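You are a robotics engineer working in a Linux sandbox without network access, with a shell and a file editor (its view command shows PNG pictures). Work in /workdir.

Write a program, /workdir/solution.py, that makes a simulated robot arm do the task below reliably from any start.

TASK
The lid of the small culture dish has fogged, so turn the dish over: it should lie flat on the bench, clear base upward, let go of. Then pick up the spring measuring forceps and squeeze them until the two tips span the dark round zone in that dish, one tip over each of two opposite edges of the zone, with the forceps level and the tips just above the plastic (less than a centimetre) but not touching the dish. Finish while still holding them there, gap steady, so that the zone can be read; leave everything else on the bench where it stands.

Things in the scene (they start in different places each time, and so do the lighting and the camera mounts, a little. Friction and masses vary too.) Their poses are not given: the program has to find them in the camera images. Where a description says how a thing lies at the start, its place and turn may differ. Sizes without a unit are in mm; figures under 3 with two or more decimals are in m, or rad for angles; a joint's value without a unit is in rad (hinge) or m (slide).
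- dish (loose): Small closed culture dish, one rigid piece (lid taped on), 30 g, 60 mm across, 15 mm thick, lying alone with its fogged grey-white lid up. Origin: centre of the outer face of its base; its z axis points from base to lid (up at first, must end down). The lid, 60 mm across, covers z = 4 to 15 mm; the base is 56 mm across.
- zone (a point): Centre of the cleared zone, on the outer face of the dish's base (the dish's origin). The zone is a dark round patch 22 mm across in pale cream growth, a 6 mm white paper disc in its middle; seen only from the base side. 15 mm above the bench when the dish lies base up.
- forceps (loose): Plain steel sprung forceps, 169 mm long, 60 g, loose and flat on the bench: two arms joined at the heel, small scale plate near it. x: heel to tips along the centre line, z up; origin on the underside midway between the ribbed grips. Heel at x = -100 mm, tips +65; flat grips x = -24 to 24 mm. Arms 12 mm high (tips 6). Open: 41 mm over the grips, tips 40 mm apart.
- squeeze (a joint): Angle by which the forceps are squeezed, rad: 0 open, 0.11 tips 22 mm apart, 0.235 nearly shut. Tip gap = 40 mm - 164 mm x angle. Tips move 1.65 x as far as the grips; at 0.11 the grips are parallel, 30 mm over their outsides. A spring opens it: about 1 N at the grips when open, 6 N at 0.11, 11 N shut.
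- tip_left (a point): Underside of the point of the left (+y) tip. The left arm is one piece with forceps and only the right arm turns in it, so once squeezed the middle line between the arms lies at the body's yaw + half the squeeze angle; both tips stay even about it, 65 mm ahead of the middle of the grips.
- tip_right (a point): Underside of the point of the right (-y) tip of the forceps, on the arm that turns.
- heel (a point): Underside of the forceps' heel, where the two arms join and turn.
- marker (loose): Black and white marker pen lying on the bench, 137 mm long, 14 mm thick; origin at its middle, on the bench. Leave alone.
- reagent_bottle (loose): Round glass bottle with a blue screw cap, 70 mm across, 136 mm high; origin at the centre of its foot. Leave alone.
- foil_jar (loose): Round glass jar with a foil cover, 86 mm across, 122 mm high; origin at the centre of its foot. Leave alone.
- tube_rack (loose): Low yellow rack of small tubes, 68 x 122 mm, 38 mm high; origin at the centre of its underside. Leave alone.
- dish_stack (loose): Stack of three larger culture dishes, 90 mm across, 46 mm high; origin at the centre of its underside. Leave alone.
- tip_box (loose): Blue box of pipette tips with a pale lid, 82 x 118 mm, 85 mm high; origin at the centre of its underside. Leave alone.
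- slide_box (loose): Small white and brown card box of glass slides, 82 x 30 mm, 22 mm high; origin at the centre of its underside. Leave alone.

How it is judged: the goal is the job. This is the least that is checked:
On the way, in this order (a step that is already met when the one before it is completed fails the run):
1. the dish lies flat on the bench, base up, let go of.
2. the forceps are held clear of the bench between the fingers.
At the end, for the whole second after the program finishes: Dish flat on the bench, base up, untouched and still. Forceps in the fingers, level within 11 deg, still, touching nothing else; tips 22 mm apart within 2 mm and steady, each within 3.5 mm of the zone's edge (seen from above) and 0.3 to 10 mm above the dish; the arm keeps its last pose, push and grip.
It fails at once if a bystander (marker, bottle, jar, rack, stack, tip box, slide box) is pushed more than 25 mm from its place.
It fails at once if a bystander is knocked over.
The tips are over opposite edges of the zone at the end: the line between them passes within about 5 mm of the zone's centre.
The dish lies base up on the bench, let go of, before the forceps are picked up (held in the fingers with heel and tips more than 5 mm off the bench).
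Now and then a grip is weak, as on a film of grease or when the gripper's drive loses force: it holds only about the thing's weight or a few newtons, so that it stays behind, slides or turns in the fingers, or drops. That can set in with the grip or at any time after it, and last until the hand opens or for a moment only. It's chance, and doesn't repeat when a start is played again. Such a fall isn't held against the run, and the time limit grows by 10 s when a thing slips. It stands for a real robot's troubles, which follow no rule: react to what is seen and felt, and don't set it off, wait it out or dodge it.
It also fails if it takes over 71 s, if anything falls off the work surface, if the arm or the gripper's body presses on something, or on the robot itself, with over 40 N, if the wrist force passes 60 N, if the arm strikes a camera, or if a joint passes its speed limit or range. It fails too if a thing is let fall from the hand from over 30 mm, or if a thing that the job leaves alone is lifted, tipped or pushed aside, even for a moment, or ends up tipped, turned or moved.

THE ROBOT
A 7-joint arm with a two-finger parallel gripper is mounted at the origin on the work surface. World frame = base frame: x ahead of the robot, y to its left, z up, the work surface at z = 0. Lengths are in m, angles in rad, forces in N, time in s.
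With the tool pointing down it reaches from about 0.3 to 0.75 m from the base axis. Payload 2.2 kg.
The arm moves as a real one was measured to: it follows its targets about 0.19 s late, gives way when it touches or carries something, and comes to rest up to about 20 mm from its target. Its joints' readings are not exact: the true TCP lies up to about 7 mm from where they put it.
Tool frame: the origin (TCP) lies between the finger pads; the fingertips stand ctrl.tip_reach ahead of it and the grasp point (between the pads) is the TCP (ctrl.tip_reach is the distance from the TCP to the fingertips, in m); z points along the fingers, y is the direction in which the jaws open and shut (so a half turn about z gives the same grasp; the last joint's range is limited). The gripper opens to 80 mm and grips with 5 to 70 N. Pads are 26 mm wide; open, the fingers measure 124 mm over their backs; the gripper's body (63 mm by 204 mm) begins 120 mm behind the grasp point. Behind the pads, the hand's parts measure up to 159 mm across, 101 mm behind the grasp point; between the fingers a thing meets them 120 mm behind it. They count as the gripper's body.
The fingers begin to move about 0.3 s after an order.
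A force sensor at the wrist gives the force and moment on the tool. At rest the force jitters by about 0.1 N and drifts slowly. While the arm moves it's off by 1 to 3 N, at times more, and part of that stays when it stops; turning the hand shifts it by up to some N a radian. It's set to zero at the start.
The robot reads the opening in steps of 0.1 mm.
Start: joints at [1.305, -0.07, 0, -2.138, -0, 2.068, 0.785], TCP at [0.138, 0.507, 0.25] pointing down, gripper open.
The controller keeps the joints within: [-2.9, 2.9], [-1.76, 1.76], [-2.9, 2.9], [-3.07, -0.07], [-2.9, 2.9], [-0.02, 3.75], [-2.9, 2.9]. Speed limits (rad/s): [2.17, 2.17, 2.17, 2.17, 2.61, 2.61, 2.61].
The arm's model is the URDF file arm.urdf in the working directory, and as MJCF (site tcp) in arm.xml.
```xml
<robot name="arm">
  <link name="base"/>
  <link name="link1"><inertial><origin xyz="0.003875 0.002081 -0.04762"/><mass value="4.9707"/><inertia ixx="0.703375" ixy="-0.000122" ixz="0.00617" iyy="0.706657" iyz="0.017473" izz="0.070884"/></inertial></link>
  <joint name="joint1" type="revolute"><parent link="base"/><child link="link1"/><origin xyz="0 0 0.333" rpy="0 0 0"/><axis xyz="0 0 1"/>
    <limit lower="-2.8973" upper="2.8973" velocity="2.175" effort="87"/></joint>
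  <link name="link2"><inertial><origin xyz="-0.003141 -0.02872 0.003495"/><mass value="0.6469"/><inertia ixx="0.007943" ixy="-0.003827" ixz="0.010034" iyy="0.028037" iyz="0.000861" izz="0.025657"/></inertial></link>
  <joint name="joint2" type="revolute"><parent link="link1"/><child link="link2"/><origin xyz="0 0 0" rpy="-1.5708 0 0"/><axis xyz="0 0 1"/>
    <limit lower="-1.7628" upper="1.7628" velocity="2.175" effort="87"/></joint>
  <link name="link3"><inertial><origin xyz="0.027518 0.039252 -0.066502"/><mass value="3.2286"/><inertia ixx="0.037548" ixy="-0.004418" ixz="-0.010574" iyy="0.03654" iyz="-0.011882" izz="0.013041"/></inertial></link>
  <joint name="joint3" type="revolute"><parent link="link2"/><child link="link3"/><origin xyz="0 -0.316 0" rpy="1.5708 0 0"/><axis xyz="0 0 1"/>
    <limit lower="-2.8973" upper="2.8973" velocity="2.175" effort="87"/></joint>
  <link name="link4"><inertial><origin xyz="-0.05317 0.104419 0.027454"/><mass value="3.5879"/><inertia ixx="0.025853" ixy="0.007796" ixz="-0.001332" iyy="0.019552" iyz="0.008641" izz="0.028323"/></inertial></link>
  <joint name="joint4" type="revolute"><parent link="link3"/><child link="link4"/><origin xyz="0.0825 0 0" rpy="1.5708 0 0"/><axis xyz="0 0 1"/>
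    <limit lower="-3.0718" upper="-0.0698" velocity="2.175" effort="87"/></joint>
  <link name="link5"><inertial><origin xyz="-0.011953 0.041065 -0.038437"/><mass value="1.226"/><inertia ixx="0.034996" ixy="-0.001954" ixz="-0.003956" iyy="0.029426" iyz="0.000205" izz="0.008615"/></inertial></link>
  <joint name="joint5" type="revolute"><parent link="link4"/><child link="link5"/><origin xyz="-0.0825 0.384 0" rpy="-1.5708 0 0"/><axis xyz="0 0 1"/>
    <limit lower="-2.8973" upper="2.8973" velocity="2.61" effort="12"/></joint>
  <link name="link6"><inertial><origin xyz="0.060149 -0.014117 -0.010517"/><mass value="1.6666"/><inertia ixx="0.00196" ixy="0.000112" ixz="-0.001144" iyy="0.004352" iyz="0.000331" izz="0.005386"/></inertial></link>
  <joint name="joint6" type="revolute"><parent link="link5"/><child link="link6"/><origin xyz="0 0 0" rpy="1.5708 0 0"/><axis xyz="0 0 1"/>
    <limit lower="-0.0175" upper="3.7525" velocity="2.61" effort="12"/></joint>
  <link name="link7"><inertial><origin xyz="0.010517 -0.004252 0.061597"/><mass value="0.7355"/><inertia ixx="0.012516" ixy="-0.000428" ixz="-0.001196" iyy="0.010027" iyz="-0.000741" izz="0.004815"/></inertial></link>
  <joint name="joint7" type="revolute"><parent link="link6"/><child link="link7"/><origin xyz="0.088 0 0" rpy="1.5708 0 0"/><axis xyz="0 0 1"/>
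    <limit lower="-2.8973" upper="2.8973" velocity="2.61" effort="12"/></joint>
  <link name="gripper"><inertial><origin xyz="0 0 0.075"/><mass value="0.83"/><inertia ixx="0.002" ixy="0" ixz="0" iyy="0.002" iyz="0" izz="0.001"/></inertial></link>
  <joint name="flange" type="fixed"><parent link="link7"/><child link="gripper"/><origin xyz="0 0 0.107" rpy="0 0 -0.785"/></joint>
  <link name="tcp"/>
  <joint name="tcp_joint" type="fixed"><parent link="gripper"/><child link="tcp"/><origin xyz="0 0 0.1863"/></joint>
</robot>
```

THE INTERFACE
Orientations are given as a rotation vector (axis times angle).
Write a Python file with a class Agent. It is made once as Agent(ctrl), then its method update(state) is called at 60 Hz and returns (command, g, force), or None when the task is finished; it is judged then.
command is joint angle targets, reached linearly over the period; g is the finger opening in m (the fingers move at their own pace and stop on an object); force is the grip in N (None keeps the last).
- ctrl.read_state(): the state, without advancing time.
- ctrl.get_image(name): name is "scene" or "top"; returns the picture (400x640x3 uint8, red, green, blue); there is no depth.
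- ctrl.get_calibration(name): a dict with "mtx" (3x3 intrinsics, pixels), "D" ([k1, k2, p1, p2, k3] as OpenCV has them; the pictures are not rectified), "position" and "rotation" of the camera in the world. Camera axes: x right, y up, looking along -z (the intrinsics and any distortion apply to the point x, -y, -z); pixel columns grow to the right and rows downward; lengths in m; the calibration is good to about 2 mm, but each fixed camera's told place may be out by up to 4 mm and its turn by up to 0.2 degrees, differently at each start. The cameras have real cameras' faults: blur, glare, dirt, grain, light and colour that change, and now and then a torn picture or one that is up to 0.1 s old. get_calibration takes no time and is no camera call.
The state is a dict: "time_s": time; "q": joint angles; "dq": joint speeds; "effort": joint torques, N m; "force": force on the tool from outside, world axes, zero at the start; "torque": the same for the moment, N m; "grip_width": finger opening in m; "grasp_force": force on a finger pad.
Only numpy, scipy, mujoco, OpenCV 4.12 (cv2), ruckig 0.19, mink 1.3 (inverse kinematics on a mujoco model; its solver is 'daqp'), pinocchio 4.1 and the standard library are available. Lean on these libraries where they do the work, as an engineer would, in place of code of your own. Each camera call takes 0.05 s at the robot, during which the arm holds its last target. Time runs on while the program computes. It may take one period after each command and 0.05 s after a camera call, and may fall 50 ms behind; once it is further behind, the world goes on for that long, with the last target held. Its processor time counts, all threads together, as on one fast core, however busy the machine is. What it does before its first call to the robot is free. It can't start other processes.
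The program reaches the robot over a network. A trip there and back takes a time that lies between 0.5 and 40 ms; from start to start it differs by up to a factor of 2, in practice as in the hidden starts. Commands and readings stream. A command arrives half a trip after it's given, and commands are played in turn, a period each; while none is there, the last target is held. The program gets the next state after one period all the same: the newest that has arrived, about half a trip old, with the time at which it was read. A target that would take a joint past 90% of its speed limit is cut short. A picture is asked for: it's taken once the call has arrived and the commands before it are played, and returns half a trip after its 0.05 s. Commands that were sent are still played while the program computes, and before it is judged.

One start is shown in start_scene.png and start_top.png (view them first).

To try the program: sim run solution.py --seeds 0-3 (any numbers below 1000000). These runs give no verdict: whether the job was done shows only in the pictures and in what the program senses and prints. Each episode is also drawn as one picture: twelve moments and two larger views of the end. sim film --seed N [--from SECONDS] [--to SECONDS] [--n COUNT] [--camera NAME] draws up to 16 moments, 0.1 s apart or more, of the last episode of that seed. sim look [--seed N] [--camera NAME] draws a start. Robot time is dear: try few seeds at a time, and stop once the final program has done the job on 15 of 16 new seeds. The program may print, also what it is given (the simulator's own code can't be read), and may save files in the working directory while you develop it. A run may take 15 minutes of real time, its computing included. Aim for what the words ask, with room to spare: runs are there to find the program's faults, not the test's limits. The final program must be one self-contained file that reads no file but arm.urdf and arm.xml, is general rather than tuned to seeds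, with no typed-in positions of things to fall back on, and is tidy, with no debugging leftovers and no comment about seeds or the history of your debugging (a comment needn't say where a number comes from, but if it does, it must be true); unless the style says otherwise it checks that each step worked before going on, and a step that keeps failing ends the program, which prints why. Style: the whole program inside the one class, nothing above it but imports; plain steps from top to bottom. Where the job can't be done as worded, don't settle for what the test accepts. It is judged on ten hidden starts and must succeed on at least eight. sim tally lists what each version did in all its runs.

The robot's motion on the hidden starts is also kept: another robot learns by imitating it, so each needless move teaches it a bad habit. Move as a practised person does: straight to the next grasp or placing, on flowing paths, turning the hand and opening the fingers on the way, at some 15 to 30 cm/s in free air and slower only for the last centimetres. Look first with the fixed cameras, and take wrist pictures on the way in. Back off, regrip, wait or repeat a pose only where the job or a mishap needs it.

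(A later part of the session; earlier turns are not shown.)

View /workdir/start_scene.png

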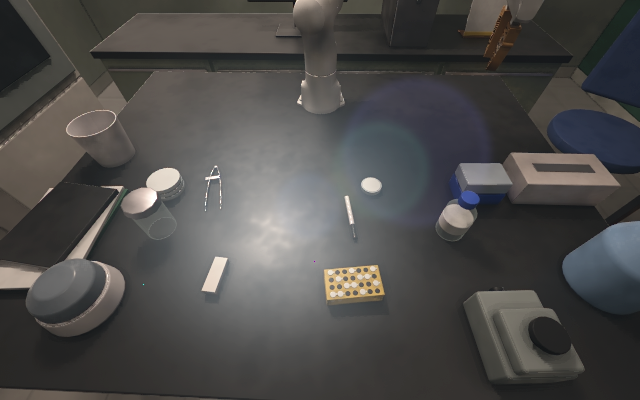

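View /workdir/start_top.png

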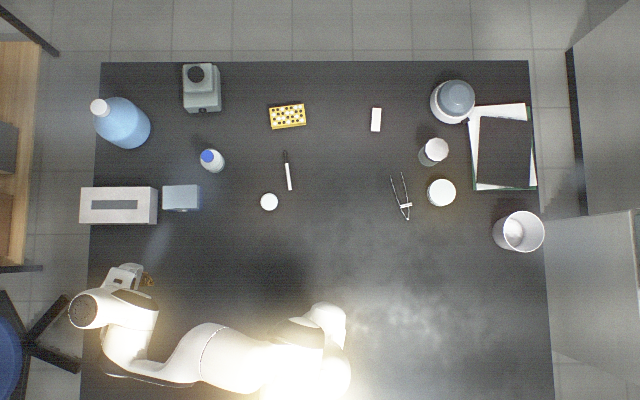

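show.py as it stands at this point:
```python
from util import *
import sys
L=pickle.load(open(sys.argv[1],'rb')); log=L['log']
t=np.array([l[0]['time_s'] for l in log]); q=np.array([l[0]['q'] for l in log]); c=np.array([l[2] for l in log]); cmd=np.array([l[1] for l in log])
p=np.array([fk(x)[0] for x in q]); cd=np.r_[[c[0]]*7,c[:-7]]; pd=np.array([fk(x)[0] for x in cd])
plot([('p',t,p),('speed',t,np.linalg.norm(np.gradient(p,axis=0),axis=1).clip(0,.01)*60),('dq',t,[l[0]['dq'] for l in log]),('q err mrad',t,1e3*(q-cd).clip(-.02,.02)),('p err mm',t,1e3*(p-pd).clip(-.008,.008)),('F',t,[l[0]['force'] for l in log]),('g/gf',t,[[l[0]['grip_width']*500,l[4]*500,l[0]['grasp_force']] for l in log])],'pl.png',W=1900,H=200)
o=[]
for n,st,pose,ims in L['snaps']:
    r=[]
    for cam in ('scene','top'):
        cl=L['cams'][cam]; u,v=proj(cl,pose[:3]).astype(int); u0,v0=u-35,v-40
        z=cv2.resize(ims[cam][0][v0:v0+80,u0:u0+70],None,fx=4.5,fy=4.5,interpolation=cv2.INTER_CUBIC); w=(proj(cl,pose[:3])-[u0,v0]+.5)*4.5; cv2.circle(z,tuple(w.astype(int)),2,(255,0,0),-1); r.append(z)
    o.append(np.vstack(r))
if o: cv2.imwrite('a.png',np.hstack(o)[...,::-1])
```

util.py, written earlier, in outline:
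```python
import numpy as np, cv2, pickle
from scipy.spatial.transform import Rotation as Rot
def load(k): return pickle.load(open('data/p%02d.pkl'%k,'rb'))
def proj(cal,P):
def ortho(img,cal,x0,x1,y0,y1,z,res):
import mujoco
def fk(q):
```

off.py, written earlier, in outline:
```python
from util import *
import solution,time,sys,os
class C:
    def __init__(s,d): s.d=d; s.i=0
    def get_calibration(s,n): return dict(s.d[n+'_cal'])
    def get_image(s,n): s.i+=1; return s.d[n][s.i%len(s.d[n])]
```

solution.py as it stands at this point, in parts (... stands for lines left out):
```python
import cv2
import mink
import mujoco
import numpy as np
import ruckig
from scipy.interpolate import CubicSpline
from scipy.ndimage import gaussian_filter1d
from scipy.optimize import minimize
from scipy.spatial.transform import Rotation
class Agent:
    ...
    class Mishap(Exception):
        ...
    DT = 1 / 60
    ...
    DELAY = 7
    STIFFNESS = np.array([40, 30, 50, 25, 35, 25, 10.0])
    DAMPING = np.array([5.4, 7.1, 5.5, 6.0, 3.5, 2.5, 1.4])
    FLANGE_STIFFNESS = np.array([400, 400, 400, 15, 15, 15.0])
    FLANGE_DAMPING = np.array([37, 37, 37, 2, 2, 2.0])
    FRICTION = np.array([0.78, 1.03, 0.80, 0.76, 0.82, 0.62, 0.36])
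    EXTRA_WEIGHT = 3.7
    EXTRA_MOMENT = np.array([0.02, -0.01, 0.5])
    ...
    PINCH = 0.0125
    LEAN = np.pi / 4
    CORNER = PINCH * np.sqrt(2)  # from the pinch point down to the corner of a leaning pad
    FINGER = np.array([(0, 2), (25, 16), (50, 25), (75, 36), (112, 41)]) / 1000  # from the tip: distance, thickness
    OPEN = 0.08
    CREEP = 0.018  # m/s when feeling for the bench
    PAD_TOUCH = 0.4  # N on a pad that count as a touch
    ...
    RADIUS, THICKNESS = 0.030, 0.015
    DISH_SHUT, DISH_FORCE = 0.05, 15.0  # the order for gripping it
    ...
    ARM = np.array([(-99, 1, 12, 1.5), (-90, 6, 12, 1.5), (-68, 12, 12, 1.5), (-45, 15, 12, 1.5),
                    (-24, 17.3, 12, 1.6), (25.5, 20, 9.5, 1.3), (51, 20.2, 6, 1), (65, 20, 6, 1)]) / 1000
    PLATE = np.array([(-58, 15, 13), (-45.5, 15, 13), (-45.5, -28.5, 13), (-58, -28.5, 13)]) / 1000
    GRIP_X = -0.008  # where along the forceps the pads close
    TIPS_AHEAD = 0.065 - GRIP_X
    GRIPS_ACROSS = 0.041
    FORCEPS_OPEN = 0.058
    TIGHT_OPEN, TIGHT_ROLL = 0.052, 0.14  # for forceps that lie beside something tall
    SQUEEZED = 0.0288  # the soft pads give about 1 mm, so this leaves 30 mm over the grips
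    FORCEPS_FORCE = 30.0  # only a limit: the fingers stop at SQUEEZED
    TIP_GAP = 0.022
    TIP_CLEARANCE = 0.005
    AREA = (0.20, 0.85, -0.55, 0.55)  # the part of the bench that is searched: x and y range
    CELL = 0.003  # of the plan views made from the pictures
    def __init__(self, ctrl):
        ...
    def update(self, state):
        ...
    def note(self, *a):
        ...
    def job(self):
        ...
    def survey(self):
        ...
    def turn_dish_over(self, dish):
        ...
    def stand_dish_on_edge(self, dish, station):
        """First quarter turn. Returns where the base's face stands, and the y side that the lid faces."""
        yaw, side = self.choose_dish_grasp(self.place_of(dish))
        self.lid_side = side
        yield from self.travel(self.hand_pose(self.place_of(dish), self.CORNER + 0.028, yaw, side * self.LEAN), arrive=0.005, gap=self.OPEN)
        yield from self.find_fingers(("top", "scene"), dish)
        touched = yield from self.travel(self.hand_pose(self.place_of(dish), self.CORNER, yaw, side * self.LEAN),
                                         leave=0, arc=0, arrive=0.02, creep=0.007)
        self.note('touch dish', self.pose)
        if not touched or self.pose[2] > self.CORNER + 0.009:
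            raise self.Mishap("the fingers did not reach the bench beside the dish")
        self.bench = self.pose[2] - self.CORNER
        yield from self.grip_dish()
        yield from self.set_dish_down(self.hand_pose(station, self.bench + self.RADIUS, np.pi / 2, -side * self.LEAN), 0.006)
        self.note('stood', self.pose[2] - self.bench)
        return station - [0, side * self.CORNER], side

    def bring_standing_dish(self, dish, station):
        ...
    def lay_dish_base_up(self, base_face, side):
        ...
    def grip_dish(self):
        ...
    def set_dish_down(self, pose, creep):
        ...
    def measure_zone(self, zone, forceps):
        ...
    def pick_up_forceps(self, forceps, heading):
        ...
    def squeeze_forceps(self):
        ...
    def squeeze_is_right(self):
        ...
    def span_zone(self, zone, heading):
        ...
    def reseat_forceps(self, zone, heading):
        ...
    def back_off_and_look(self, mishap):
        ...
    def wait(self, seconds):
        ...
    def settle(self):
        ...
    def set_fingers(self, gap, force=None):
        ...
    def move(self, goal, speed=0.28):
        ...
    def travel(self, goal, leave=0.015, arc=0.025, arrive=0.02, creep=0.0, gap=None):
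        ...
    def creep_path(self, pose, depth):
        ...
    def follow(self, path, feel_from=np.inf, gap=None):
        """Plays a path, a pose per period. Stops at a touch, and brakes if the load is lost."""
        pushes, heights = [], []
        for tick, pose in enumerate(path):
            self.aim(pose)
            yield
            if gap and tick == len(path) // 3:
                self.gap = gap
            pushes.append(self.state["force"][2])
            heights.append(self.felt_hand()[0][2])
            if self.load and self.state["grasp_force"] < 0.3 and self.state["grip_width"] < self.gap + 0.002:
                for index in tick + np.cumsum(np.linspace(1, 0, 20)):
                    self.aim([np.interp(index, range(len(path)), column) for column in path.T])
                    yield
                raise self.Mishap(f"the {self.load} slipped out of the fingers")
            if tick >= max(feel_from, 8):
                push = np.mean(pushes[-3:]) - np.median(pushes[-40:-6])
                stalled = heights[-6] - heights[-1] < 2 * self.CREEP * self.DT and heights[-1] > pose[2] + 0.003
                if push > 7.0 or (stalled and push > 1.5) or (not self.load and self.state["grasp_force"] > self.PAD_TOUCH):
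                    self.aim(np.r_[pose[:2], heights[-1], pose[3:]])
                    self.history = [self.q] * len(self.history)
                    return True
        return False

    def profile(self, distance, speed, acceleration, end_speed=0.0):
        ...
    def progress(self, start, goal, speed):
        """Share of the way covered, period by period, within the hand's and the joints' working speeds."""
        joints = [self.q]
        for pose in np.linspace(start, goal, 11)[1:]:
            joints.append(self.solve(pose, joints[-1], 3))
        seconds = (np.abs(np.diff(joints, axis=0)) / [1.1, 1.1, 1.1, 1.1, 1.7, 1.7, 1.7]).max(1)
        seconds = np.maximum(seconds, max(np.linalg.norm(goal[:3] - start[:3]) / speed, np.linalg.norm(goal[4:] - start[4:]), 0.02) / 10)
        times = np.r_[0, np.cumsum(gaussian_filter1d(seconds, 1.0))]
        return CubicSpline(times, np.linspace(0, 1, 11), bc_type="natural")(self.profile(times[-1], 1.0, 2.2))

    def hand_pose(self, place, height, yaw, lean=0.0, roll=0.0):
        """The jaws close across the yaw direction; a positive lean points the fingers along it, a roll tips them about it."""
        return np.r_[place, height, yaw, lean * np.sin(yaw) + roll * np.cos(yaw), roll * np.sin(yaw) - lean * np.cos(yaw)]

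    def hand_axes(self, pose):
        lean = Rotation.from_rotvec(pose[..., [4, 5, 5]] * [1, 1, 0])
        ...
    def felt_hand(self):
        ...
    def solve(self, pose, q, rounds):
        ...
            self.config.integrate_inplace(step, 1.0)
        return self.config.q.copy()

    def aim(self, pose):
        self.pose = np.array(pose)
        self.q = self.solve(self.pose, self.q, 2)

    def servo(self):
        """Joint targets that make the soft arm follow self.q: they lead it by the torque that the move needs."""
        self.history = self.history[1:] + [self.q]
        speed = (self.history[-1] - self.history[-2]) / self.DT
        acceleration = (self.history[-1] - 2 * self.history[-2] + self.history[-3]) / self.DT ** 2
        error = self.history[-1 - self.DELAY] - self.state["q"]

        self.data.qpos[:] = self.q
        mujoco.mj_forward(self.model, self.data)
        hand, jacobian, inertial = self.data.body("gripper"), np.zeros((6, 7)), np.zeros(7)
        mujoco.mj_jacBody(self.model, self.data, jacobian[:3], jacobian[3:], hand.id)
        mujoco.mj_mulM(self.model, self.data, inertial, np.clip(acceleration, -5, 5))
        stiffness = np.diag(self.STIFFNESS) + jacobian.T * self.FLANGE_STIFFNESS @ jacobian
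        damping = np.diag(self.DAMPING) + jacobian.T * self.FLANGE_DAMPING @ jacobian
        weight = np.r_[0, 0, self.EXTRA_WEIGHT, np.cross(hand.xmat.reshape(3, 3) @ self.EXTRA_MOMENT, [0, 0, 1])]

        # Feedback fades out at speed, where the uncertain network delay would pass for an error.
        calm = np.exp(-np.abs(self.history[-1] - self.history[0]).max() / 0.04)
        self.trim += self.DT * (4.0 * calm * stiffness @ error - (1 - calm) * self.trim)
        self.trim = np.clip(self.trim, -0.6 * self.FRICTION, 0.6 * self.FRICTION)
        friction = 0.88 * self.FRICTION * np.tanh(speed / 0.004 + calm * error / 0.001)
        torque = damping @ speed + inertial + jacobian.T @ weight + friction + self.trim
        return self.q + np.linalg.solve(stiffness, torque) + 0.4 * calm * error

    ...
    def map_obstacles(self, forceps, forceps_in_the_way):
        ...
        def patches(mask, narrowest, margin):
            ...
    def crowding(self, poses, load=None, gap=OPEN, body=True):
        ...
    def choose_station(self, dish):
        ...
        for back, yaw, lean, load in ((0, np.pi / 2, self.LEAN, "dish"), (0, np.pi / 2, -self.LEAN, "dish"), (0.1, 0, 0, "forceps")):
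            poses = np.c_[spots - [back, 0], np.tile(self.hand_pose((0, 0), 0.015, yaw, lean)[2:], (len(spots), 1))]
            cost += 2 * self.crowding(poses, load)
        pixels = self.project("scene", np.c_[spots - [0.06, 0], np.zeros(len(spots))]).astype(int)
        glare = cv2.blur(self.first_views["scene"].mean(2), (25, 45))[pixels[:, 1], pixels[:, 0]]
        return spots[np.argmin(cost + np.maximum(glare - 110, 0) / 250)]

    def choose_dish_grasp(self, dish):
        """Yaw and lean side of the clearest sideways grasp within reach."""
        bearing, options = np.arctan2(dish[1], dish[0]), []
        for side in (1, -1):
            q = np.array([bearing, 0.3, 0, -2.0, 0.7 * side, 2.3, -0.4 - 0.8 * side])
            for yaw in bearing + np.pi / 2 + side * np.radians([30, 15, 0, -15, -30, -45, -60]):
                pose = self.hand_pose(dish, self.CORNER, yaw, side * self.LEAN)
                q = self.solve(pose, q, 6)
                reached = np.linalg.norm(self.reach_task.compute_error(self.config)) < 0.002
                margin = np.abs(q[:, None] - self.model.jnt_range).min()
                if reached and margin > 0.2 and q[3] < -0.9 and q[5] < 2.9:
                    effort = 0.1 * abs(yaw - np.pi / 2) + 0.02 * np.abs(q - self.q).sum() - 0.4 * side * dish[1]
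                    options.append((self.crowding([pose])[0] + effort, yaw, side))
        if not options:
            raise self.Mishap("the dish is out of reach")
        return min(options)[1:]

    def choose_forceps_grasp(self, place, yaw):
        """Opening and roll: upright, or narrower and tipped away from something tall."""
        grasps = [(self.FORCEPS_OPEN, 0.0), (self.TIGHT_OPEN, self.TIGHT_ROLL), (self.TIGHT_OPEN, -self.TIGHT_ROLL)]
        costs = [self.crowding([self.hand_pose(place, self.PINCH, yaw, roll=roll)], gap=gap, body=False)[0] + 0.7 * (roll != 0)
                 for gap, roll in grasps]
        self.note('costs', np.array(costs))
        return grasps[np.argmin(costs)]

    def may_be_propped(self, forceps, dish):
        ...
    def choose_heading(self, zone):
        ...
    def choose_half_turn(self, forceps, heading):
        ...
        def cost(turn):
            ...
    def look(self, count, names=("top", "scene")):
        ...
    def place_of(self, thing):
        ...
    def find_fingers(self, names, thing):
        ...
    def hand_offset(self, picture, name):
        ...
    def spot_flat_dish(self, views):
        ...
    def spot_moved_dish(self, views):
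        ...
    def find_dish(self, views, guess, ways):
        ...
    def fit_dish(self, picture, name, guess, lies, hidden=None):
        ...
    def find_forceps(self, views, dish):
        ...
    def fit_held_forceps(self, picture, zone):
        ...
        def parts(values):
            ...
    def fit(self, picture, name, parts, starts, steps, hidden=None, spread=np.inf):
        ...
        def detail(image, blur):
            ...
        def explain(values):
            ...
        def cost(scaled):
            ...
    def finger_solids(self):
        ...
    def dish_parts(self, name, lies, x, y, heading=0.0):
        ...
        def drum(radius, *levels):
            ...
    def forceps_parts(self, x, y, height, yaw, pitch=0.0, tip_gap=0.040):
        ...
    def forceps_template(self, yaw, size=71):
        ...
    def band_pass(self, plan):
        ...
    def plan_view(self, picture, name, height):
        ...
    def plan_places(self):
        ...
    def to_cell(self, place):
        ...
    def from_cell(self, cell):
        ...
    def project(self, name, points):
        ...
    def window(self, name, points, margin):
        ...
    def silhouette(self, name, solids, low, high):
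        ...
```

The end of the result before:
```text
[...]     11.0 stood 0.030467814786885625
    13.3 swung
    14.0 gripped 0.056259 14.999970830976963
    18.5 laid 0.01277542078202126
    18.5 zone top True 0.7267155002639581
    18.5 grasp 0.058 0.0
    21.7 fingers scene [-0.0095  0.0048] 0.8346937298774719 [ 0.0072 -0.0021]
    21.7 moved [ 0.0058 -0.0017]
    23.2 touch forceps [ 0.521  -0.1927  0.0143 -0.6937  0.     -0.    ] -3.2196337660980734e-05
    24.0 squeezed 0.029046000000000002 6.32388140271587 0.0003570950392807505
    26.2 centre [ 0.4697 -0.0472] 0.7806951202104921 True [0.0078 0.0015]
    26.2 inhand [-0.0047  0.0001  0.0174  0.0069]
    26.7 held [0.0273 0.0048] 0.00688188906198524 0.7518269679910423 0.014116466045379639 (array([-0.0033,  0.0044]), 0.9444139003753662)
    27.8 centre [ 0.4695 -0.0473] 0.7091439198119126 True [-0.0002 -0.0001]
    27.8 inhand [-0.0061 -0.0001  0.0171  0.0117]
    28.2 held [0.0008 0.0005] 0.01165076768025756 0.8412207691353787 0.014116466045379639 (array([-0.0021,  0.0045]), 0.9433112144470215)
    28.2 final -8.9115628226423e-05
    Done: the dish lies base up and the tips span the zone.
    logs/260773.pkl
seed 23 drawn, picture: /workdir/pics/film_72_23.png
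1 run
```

```bash
cd /workdir; python show.py logs/272784.pkl 2>/dev/null; python - <<'E'
from util import *
for f in('272784','260773'):
  L=pickle.load(open('logs/%s.pkl'%f,'rb'))
  for l in L['log'][::40][:22]: print('%.2f'%l[0]['time_s'],l[3].round(2),l[2].round(2))
E
```

View /workdir/pl.png

```text
0.00 [ 0.14  0.5   0.24  1.31 -0.   -0.  ] [ 1.31 -0.08  0.   -2.16 -0.    2.08  0.79]
1.38 [ 0.22  0.47  0.24  1.61 -0.01 -0.14] [ 1.19 -0.13 -0.   -2.23 -0.15  2.13  0.45]
2.05 [ 0.36  0.4   0.24  2.16 -0.03 -0.38] [ 0.96 -0.17 -0.   -2.34 -0.45  2.32 -0.13]
2.72 [ 0.51  0.33  0.16  2.71 -0.06 -0.63] [ 0.65  0.06 -0.   -2.35 -1.08  2.68 -0.35]
3.38 [ 0.6   0.28  0.06  3.05 -0.07 -0.78] [ 0.49  0.43  0.   -2.13 -1.84  2.73 -0.06]
4.20 [ 0.6   0.28  0.05  3.05 -0.07 -0.78] [ 0.5   0.45  0.   -2.12 -1.87  2.72 -0.02]
4.87 [ 0.6   0.28  0.03  3.05 -0.07 -0.78] [ 0.5   0.5   0.   -2.1  -1.92  2.71  0.03]
5.53 [ 0.6   0.28  0.02  3.05 -0.07 -0.78] [ 0.5   0.52 -0.   -2.1  -1.93  2.71  0.05]
6.20 [ 0.6   0.28  0.02  3.05 -0.07 -0.78] [ 0.5   0.51 -0.   -2.1  -1.93  2.71  0.05]
6.87 [ 0.58  0.24  0.06  2.82  0.07 -0.66] [ 0.34  0.37  0.   -2.18 -1.97  2.99  0.23]
7.53 [ 0.56  0.19  0.06  2.48  0.26 -0.48] [-0.07  0.4   0.2  -2.13 -2.28  3.32  0.72]
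8.20 [ 0.53  0.15  0.06  2.19  0.43 -0.33] [-0.1   0.47 -0.   -2.12 -2.05  3.65  0.67]
8.87 [ 0.51  0.1   0.06  1.87  0.61 -0.16] [-0.83  0.77  0.75 -1.89 -2.9   3.75  1.62]
9.53 [ 0.49  0.05  0.04  1.57  0.79 -0.  ] [-1.03  0.89  0.79 -1.97 -2.9   3.75  1.8 ]
10.20 [ 0.49  0.05  0.03  1.57  0.79 -0.  ] [-1.01  0.92  0.77 -1.95 -2.9   3.75  1.78]
10.87 [ 0.49  0.05  0.03  1.57  0.7  -0.  ] [-0.93  0.85  0.72 -1.94 -2.9   3.75  1.82]
11.53 [ 0.49  0.06  0.03  1.57  0.25 -0.  ] [-0.27  0.55  0.22 -1.94 -2.9   3.75  2.09]
12.20 [ 0.49  0.06  0.03  1.57 -0.09 -0.  ] [ 0.52  0.56 -0.44 -1.94 -2.9   3.75  2.31]
12.87 [ 0.49  0.07  0.03  1.57 -0.59 -0.  ] [ 1.2   0.88 -0.93 -1.95 -2.9   3.75  2.57]
13.53 [ 0.49  0.07  0.03  1.57 -0.79  0.  ] [ 1.33  1.03 -1.01 -1.95 -2.9   3.75  2.63]
14.20 [ 0.49  0.07  0.03  1.57 -0.79  0.  ] [ 1.33  1.03 -1.01 -1.95 -2.9   3.75  2.63]
14.87 [ 0.49  0.07  0.03  1.57 -0.79  0.  ] [ 1.33  1.03 -1.01 -1.95 -2.9   3.75  2.63]
0.00 [ 0.14  0.5   0.24  1.31 -0.   -0.  ] [ 1.31 -0.08  0.   -2.16 -0.    2.08  0.79]
1.42 [ 0.21  0.45  0.28  1.51 -0.03 -0.1 ] [ 1.19 -0.18 -0.   -2.16 -0.12  1.98  0.51]
2.08 [ 0.35  0.36  0.28  1.89 -0.1  -0.29] [ 0.94 -0.25 -0.   -2.27 -0.34  2.09 -0.01]
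2.75 [ 0.49  0.27  0.28  2.27 -0.16 -0.48] [ 0.66 -0.21 -0.   -2.32 -0.58  2.32 -0.47]
3.42 [ 0.62  0.17  0.18  2.66 -0.23 -0.67] [ 0.34  0.13 -0.   -2.25 -1.2   2.69 -0.5 ]
4.08 [ 0.68  0.13  0.07  2.81 -0.25 -0.74] [ 0.25  0.46 -0.   -2.05 -1.75  2.74 -0.16]
4.90 [ 0.68  0.13  0.05  2.81 -0.25 -0.74] [ 0.25  0.51  0.   -2.03 -1.81  2.73 -0.1 ]
5.57 [ 0.68  0.13  0.03  2.81 -0.25 -0.74] [ 0.25  0.55  0.   -2.01 -1.84  2.73 -0.06]
6.23 [ 0.68  0.13  0.02  2.81 -0.25 -0.74] [ 0.25  0.57 -0.   -2.   -1.87  2.72 -0.03]
6.90 [ 0.68  0.13  0.02  2.81 -0.25 -0.74] [ 0.25  0.57 -0.   -2.   -1.87  2.72 -0.03]
7.57 [ 0.65  0.1   0.1   2.61 -0.08 -0.62] [ 0.07  0.31  0.   -2.2  -1.48  3.02 -0.31]
8.23 [ 0.57  0.02  0.1   2.16  0.29 -0.35] [ 0.01  0.12 -0.   -2.41  0.89  2.77 -2.17]
8.90 [ 0.51 -0.03  0.09  1.81  0.58 -0.15] [-0.32  0.2  -0.   -2.31  0.82  2.26 -1.96]
9.57 [ 0.47 -0.07  0.04  1.57  0.79 -0.  ] [-0.5   0.43  0.   -2.14  0.75  1.99 -1.81]
10.23 [ 0.47 -0.07  0.03  1.57  0.79 -0.  ] [-0.5   0.45 -0.   -2.13  0.75  2.01 -1.82]
10.90 [ 0.47 -0.07  0.03  1.57  0.79 -0.  ] [-0.5   0.45 -0.   -2.13  0.75  2.01 -1.82]
11.57 [ 0.47 -0.07  0.03  1.57  0.53 -0.  ] [-0.38  0.31 -0.   -2.28  0.66  2.26 -1.67]
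12.23 [ 0.47 -0.06  0.03  1.57 -0.09 -0.  ] [-0.11  0.16 -0.   -2.49 -0.18  2.66 -0.73]
12.90 [ 0.47 -0.05  0.03  1.57 -0.68  0.  ] [ 0.19  0.3   0.   -2.35 -0.93  2.25  0.15]
13.57 [ 0.47 -0.05  0.03  1.57 -0.79  0.  ] [ 0.25  0.36  0.   -2.31 -0.96  2.15  0.23]
14.23 [ 0.47 -0.05  0.04  1.57 -0.79  0.  ] [ 0.25  0.34  0.   -2.32 -0.96  2.14  0.21]
14.90 [ 0.47 -0.05  0.09  1.57 -0.4   0.  ] [ 0.06  0.05 -0.   -2.45 -0.6   2.38 -0.27]
```

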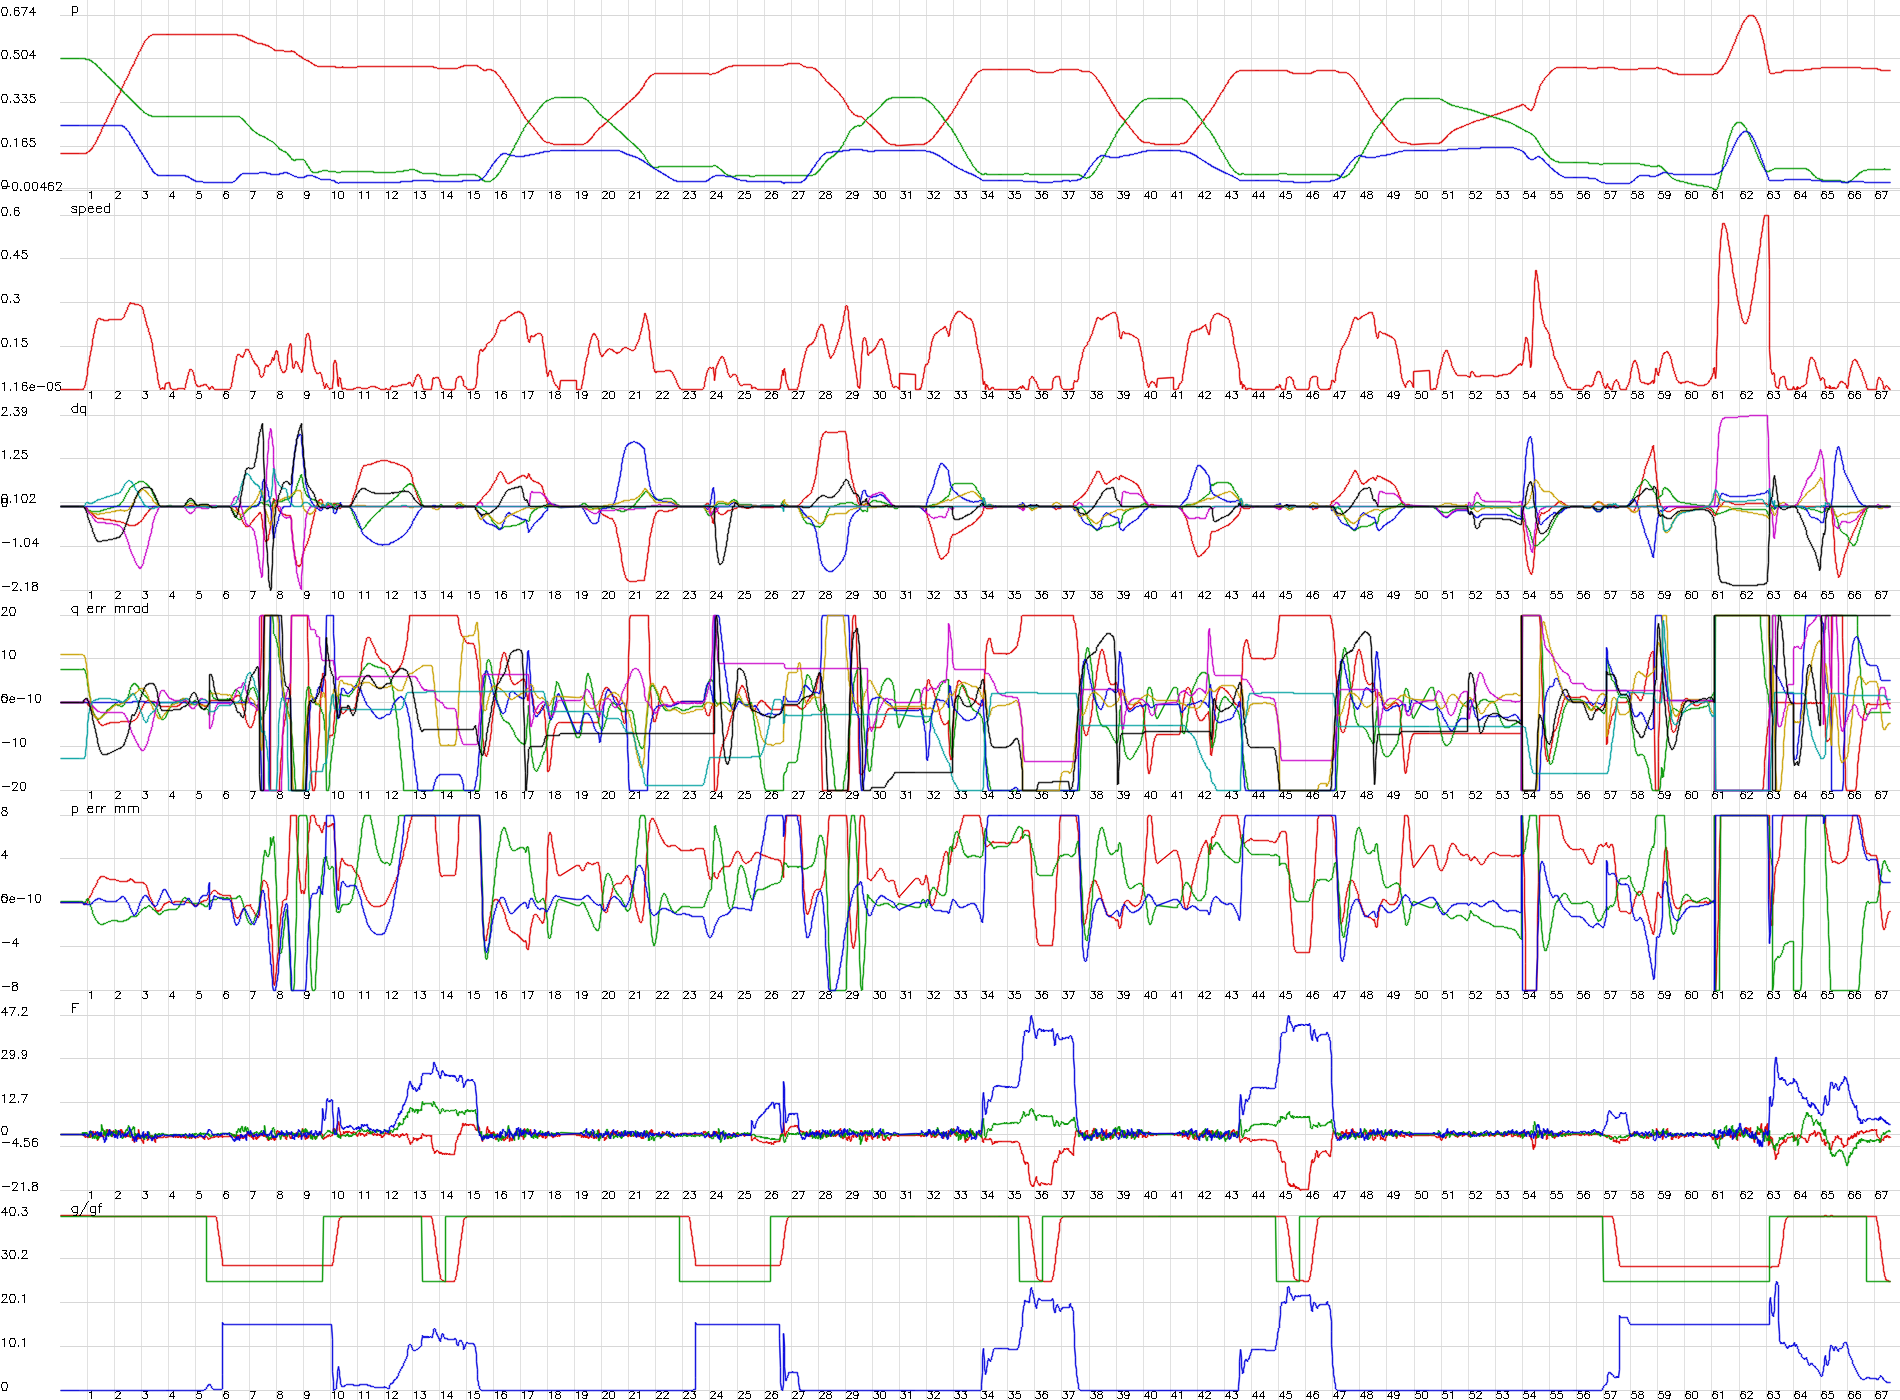

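```bash
cd /workdir; python - <<'E'
s=open('solution.py').read()
def rep(a,b):
    global s
    assert s.count(a)==1,(s.count(a),a)
    s=s.replace(a,b)
def between(a,b,new):
    global s
    i=s.index(a); j=s.index(b,i); s=s[:i]+new+s[j:]
between("    def choose_dish_grasp","    def choose_forceps_grasp",'''    def choose_dish_grasp(self, dish, station):
        """Yaw and lean side of the clearest sideways grasp from which the arm can turn the dish with ease."""
        bearing, options = np.arctan2(dish[1], dish[0]), []
        for side in (1, -1):
            for outward in np.radians([-45, -30, -15, 0, 15, 30, 45]):
                yaw = bearing + np.pi / 2 - side * outward
                pose = self.hand_pose(dish, self.CORNER, yaw, side * self.LEAN)
                effort = 0.15 * abs(yaw - np.pi / 2) + 0.05 * abs(outward) - 0.6 * side * dish[1]
                options.append((self.crowding([pose])[0] + effort, yaw, side, pose))
        for _, yaw, side, pose in sorted(options, key=lambda option: option[0]):
            there = self.joints_along(self.pose, pose, self.q)
            onward = self.joints_along(pose, self.hand_pose(station, self.RADIUS, np.pi / 2, -side * self.LEAN), there[-1])
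            joints = np.r_[there, onward]
            # Stay off the joint limits, the stretched elbow and the straight wrist (joint 6 at pi).
            if np.abs(joints[..., None] - self.model.jnt_range).min() > 0.1 and joints[:, 3].max() < -0.75 and joints[:, 5].max() < 2.8:
                return yaw, side
        raise self.Mishap("the dish is out of reach")

''')
rep("self.choose_dish_grasp(self.place_of(dish))","self.choose_dish_grasp(self.place_of(dish), station)")
rep("""        joints = [self.q]
        for pose in np.linspace(start, goal, 11)[1:]:
            joints.append(self.solve(pose, joints[-1], 3))
""","""        joints = self.joints_along(start, goal, self.q)
""")
rep("    def hand_pose(",'''    def joints_along(self, start, goal, q):
        """The joint angles at eleven even stages of a straight move."""
        joints = [q]
        for pose in np.linspace(start, goal, 11)[1:]:
            joints.append(self.solve(pose, joints[-1], 3))
        return np.array(joints)

    def hand_pose(''')
rep("""            if tick >= max(feel_from, 8):""","""            if tick > 30 and np.linalg.norm(self.state["force"]) > 20:
                self.stay_at(self.felt_hand()[0])
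                raise self.Mishap("the hand ran into something")
            if tick >= max(feel_from, 8):""")
rep("""                    self.aim(np.r_[pose[:2], heights[-1], pose[3:]])
                    self.history = [self.q] * len(self.history)
""","""                    self.stay_at(np.r_[pose[:2], heights[-1]])
""")
rep("    def servo(self):",'''    def stay_at(self, point):
        self.aim(np.r_[point, self.pose[3:]])
        self.history = [self.q] * len(self.history)

    def servo(self):''')
open('solution.py','w').write(s)
E
cat > dry.py <<'E'
from util import *
import solution,sys
from off import C
np.set_printoptions(precision=2,suppress=True,linewidth=200)
class D(solution.Agent):
    def follow(s,path,feel_from=np.inf,gap=None):
        if feel_from<np.inf: path=path[:-int(.013/s.CREEP*60)]
        if gap: s.gap=gap
        s.crowd.append(s.crowding(path,s.load,s.gap).max())
        for p in path: s.aim(p); yield
        return True
    def set_fingers(s,gap,force=None): s.gap=gap; s.load=None; yield from s.wait(.75)
    def find_fingers(s,*a): yield from s.wait(.4)
    def grip_dish(s): yield from s.set_fingers(.05); s.load='dish'
    def squeeze_is_right(s): return True
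    def fit_dish(s,p,n,g,lies,h=None): return super().fit_dish(p,n,g,lies,h) if lies=='lid up' else (g,1,True)
    def fit_held_forceps(s,p,z):
        h=s.pose[3]-s.half_turn; s.k=getattr(s,'k',0)+1; return s.pose[:2]+s.TIPS_AHEAD*np.array([np.cos(h),np.sin(h)]),0,1 if s.k>1 else 0
    def note(s,*a):
        if a[0] in('station','grasp'): s.info.append(a[1:])
        if a[0]=='touch dish': s.info.append((round(np.degrees(a[1][3])),s.lid_side))
solution.print=lambda *a:None
for k in range(*map(int,sys.argv[1:])):
    a=D(C(load(k))); a.crowd=[]; a.info=[]; Q=[]; Z=[]
    while a.update(dict(q=a.q,dq=np.zeros(7),grip_width=a.gap,grasp_force=6,force=np.zeros(3))) is not None: Q.append(a.q); Z.append(a.pose[2])
    Q=np.array(Q[1:]); v=abs(np.diff(Q,axis=0)).max(0)*60/[2.17,2.17,2.17,2.17,2.61,2.61,2.61]
    print(k,'T%.0f'%(len(Q)/60),'v%.2f'%v.max(),'q6 %.2f q4 %.2f %.2f q7 %.2f'%(Q[:,5].max(),Q[:,3].min(),Q[:,3].max(),abs(Q[:,6]).max()),np.array(a.crowd).round(1),a.info)
E
for r in "0 12" "12 24" "24 36" "36 48"; do python dry.py $r > "dry_$r.txt" & done; wait; cat dry_*.txt
```

```text
0 T32 v0.71 q6 2.82 q4 -2.84 -1.88 q7 1.82 [0.  0.  0.  0.  0.  0.1 0.2 1.5 1.5 0.  0.  0. ] [(array([ 0.49, -0.08]),), (93, -1), (0.052, 0.14)]
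1 T30 v0.71 q6 2.82 q4 -2.86 -1.99 q7 1.79 [0.  0.  0.  0.  0.  0.7 0.7 1.5 1.8 0.  0.  0. ] [(array([0.49, 0.05]),), (98, 1), (0.052, -0.14)]
2 T30 v0.72 q6 2.81 q4 -2.80 -1.70 q7 1.97 [0.1 0.1 0.1 0.  0.  0.  0.  0.2 0.  0.  0. ] [(array([0.49, 0.12]),), (102, 1), (0.058, 0.0)]
3 T32 v0.71 q6 2.83 q4 -2.85 -2.01 q7 1.81 [0.  0.  0.  0.  0.  1.6 1.6 2.4 1.7 0.  0.  0. ] [(array([ 0.49, -0.05]),), (80, -1), (0.052, 0.14)]
4 T30 v0.70 q6 2.77 q4 -2.68 -1.82 q7 2.46 [0. 0. 0. 0. 0. 0. 0. 0. 0. 0. 0.] [(array([0.52, 0.15]),), (98, 1), (0.058, 0.0)]
5 T30 v0.71 q6 2.82 q4 -2.86 -2.14 q7 1.81 [0. 0. 0. 0. 0. 0. 0. 0. 0. 0. 0.] [(array([ 0.49, -0.03]),), (82, -1), (0.058, 0.0)]
6 T30 v0.73 q6 2.86 q4 -3.02 -1.49 q7 1.88 [0.  0.  0.  0.  0.3 1.1 1.2 1.7 1.6 0.  0.  0.6] [(array([ 0.42, -0.03]),), (96, 1), (0.052, -0.14)]
7 T30 v0.71 q6 2.80 q4 -2.76 -1.99 q7 1.78 [0.4 0.4 0.2 0.  0.  0.  0.1 0.1 0.  0.  0. ] [(array([0.49, 0.1 ]),), (95, -1), (0.058, 0.0)]
8 T30 v0.71 q6 2.82 q4 -2.85 -2.08 q7 1.78 [0.  0.  0.  0.  0.  0.6 1.3 2.  0.  0.  0. ] [(array([0.49, 0.07]),), (85, 1), (0.058, 0.0)]
9 T30 v0.71 q6 2.82 q4 -2.83 -1.74 q7 1.82 [0. 0. 0. 0. 0. 0. 0. 0. 0. 0. 0.] [(array([ 0.49, -0.08]),), (84, -1), (0.058, 0.0)]
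10 T29 v0.71 q6 2.82 q4 -2.86 -1.60 q7 1.79 [0.3 0.  0.  0.  0.  0.  0.4 0.4 0.  0.  0. ] [(array([0.49, 0.02]),), (94, 1), (0.058, 0.0)]
11 T30 v0.70 q6 2.80 q4 -2.77 -1.75 q7 2.36 [0.  0.  0.  0.  0.  0.1 0.2 1.4 1.4 0.  0.  0. ] [(array([0.52, 0.05]),), (88, 1), (0.052, 0.14)]
12 T31 v0.71 q6 2.82 q4 -2.85 -1.88 q7 1.81 [0. 0. 0. 0. 0. 0. 0. 0. 0. 0. 0.] [(array([ 0.49, -0.05]),), (80, -1), (0.058, 0.0)]
13 T31 v0.71 q6 2.82 q4 -2.83 -2.08 q7 1.82 [0. 0. 0. 0. 0. 0. 0. 0. 0. 0. 0.] [(array([ 0.49, -0.08]),), (94, -1), (0.058, 0.0)]
14 T31 v0.71 q6 2.82 q4 -2.84 -2.08 q7 1.82 [0. 0. 0. 0. 0. 0. 0. 0. 0. 0. 0.] [(array([ 0.49, -0.08]),), (92, -1), (0.058, 0.0)]
15 T28 v0.70 q6 2.74 q4 -2.61 -1.79 q7 1.77 [0.  0.  0.1 0.  0.  0.  0.3 0.3 0.  0.  0. ] [(array([ 0.52, -0.12]),), (105, 1), (0.058, 0.0)]
16 T31 v0.71 q6 2.82 q4 -2.86 -1.56 q7 1.81 [0. 0. 0. 0. 0. 0. 0. 0. 0. 0. 0.] [(array([ 0.49, -0.03]),), (75, -1), (0.058, 0.0)]
17 T29 v0.71 q6 2.79 q4 -2.75 -1.18 q7 1.81 [0.  0.7 0.9 0.  0.2 0.  0.  0.  0.  0.  0. ] [(array([ 0.49, -0.1 ]),), (115, 1), (0.058, 0.0)]
18 T32 v0.73 q6 2.85 q4 -3.00 -1.94 q7 1.87 [0.  0.  0.1 0.  0.  0.4 0.4 1.4 1.4 0.  0.  0. ] [(array([ 0.44, -0.  ]),), (85, -1), (0.052, 0.14)]
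19 T31 v0.71 q6 2.82 q4 -2.84 -1.90 q7 1.82 [0.  0.  0.  0.  0.1 0.  0.1 0.1 0.  0.  0. ] [(array([ 0.49, -0.08]),), (89, -1), (0.058, 0.0)]
20 T30 v0.71 q6 2.82 q4 -2.85 -2.08 q7 1.80 [0.  0.  0.  0.  0.  0.  0.1 0.1 0.  0.  0. ] [(array([0.49, 0.02]),), (84, -1), (0.058, 0.0)]
21 T30 v0.72 q6 2.79 q4 -2.75 -1.92 q7 2.21 [0.2 0.  0.  0.  0.  0.3 0.7 0.7 0.  0.  0. ] [(array([0.49, 0.15]),), (88, 1), (0.058, 0.0)]
22 T30 v0.71 q6 2.82 q4 -2.85 -1.97 q7 1.81 [0.  0.  0.  0.  0.  0.  0.5 0.5 0.  0.  0. ] [(array([ 0.49, -0.05]),), (85, -1), (0.058, 0.0)]
23 T29 v0.72 q6 2.81 q4 -2.82 -1.62 q7 1.83 [0.  0.  0.1 0.  0.9 0.  0.  0.  0.  0.  0. ] [(array([ 0.47, -0.08]),), (86, 1), (0.058, 0.0)]
24 T31 v0.71 q6 2.80 q4 -2.78 -1.76 q7 1.81 [0. 0. 0. 0. 0. 0. 0. 0. 0. 0. 0.] [(array([ 0.49, -0.08]),), (82, 1), (0.058, 0.0)]
25 T30 v0.72 q6 2.81 q4 -2.80 -1.98 q7 1.76 [0. 0. 0. 0. 0. 0. 0. 0. 0. 0. 0.] [(array([0.49, 0.12]),), (97, 1), (0.058, 0.0)]
26 T30 v0.71 q6 2.79 q4 -2.75 -1.73 q7 2.37 [0.  0.  0.  0.  0.  0.  0.  0.9 0.  0.  0. ] [(array([0.5 , 0.12]),), (90, 1), (0.058, 0.0)]
27 T31 v0.71 q6 2.82 q4 -2.85 -1.88 q7 1.81 [0. 0. 0. 0. 0. 0. 0. 0. 0. 0. 0.] [(array([ 0.49, -0.05]),), (85, -1), (0.058, 0.0)]
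28 T29 v0.72 q6 2.81 q4 -2.80 -1.98 q7 1.76 [0. 0. 0. 0. 0. 0. 0. 2. 0. 0. 0.] [(array([0.49, 0.12]),), (91, 1), (0.058, 0.0)]
29 T30 v0.71 q6 2.82 q4 -2.86 -1.74 q7 2.47 [0. 0. 0. 0. 0. 0. 0. 0. 0. 0. 0.] [(array([0.49, 0.05]),), (100, 1), (0.058, 0.0)]
30 T29 v0.71 q6 2.82 q4 -2.85 -2.06 q7 2.25 [0. 0. 0. 0. 0. 0. 0. 0. 0. 0. 0.] [(array([0.49, 0.07]),), (92, 1), (0.058, 0.0)]
31 T30 v0.71 q6 2.82 q4 -2.86 -1.81 q7 2.32 [0. 0. 0. 0. 0. 0. 0. 0. 0. 0. 0.] [(array([ 0.49, -0.  ]),), (90, -1), (0.058, 0.0)]
32 T30 v0.69 q6 2.78 q4 -2.71 -1.11 q7 1.75 [0.  0.  0.1 0.  0.  0.  0.  0.  0.  0.  0. ] [(array([ 0.53, -0.05]),), (64, -1), (0.058, 0.0)]
33 T31 v0.74 q6 2.86 q4 -3.06 -1.98 q7 1.90 [0.  0.  0.  0.2 0.7 0.  0.  0.  0.  0.  0. ] [(array([0.41, 0.05]),), (80, -1), (0.058, 0.0)]
34 T30 v0.72 q6 2.83 q4 -2.90 -2.13 q7 1.80 [0.2 0.  0.  0.  0.  0.  0.  0.1 0.  0.  0. ] [(array([0.47, 0.07]),), (89, 1), (0.058, 0.0)]
35 T31 v0.71 q6 2.77 q4 -2.68 -1.86 q7 1.80 [0. 0. 0. 0. 0. 0. 0. 0. 0. 0. 0.] [(array([ 0.5 , -0.15]),), (83, -1), (0.058, 0.0)]
36 T29 v0.72 q6 2.81 q4 -2.80 -1.79 q7 1.76 [0. 0. 0. 0. 0. 0. 0. 0. 0. 0. 0.] [(array([0.49, 0.12]),), (98, 1), (0.058, 0.0)]
37 T29 v0.72 q6 2.84 q4 -2.95 -2.16 q7 2.24 [0. 0. 0. 0. 0. 0. 0. 0. 0. 0. 0.] [(array([0.46, 0.02]),), (90, -1), (0.058, 0.0)]
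38 T31 v0.73 q6 2.85 q4 -3.00 -2.02 q7 2.67 [0.  0.  0.  0.  0.1 0.2 0.3 1.5 1.6 0.  0.  0. ] [(array([0.42, 0.1 ]),), (85, 1), (0.052, 0.14)]
39 T30 v0.72 q6 2.83 q4 -2.90 -1.68 q7 2.20 [0.  0.  0.  0.2 0.2 0.  0.  0.  0.  0.  0. ] [(array([0.47, 0.02]),), (77, -1), (0.058, 0.0)]
40 T31 v0.72 q6 2.84 q4 -2.91 -2.07 q7 1.83 [0.  0.  0.1 0.  0.  0.  0.  0.  0.  0.  0. ] [(array([ 0.47, -0.  ]),), (82, -1), (0.058, 0.0)]
41 T29 v0.71 q6 2.82 q4 -2.84 -2.02 q7 1.80 [0.1 0.  0.  0.  0.  0.8 0.8 1.5 1.5 0.  0.  0. ] [(array([ 0.49, -0.03]),), (91, 1), (0.052, -0.14)]
42 T29 v0.71 q6 2.82 q4 -2.84 -1.75 q7 1.80 [0.  0.  0.  0.1 0.1 0.1 0.2 1.4 1.4 0.  0.  0. ] [(array([ 0.49, -0.03]),), (95, 1), (0.052, -0.14)]
43 T30 v0.72 q6 2.84 q4 -2.92 -1.53 q7 2.40 [0.2 0.  0.  0.  0.  0.  0.1 0.1 0.  0.  0. ] [(array([0.46, 0.1 ]),), (108, 1), (0.058, 0.0)]
44 T28 v0.71 q6 2.81 q4 -2.81 -2.09 q7 1.80 [0.  0.  0.1 0.1 0.1 0.4 0.8 0.8 0.  0.  0. ] [(array([ 0.49, -0.05]),), (98, 1), (0.058, 0.0)]
45 T29 v0.71 q6 2.82 q4 -2.86 -2.11 q7 1.79 [0.2 0.  0.1 0.  0.  0.1 0.2 0.  0.  0.  0. ] [(array([0.49, 0.05]),), (99, 1), (0.058, 0.0)]
46 T29 v0.73 q6 2.85 q4 -2.97 -2.16 q7 1.86 [0.1 0.  0.  0.  0.  0.  0.  0.  0.  0.  0. ] [(array([ 0.44, -0.03]),), (95, 1), (0.058, 0.0)]
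47 T30 v0.72 q6 2.81 q4 -2.80 -1.94 q7 1.76 [0.  0.  0.  0.  0.  0.  0.1 0.1 0.  0.  0. ] [(array([0.49, 0.12]),), (88, 1), (0.058, 0.0)]
```

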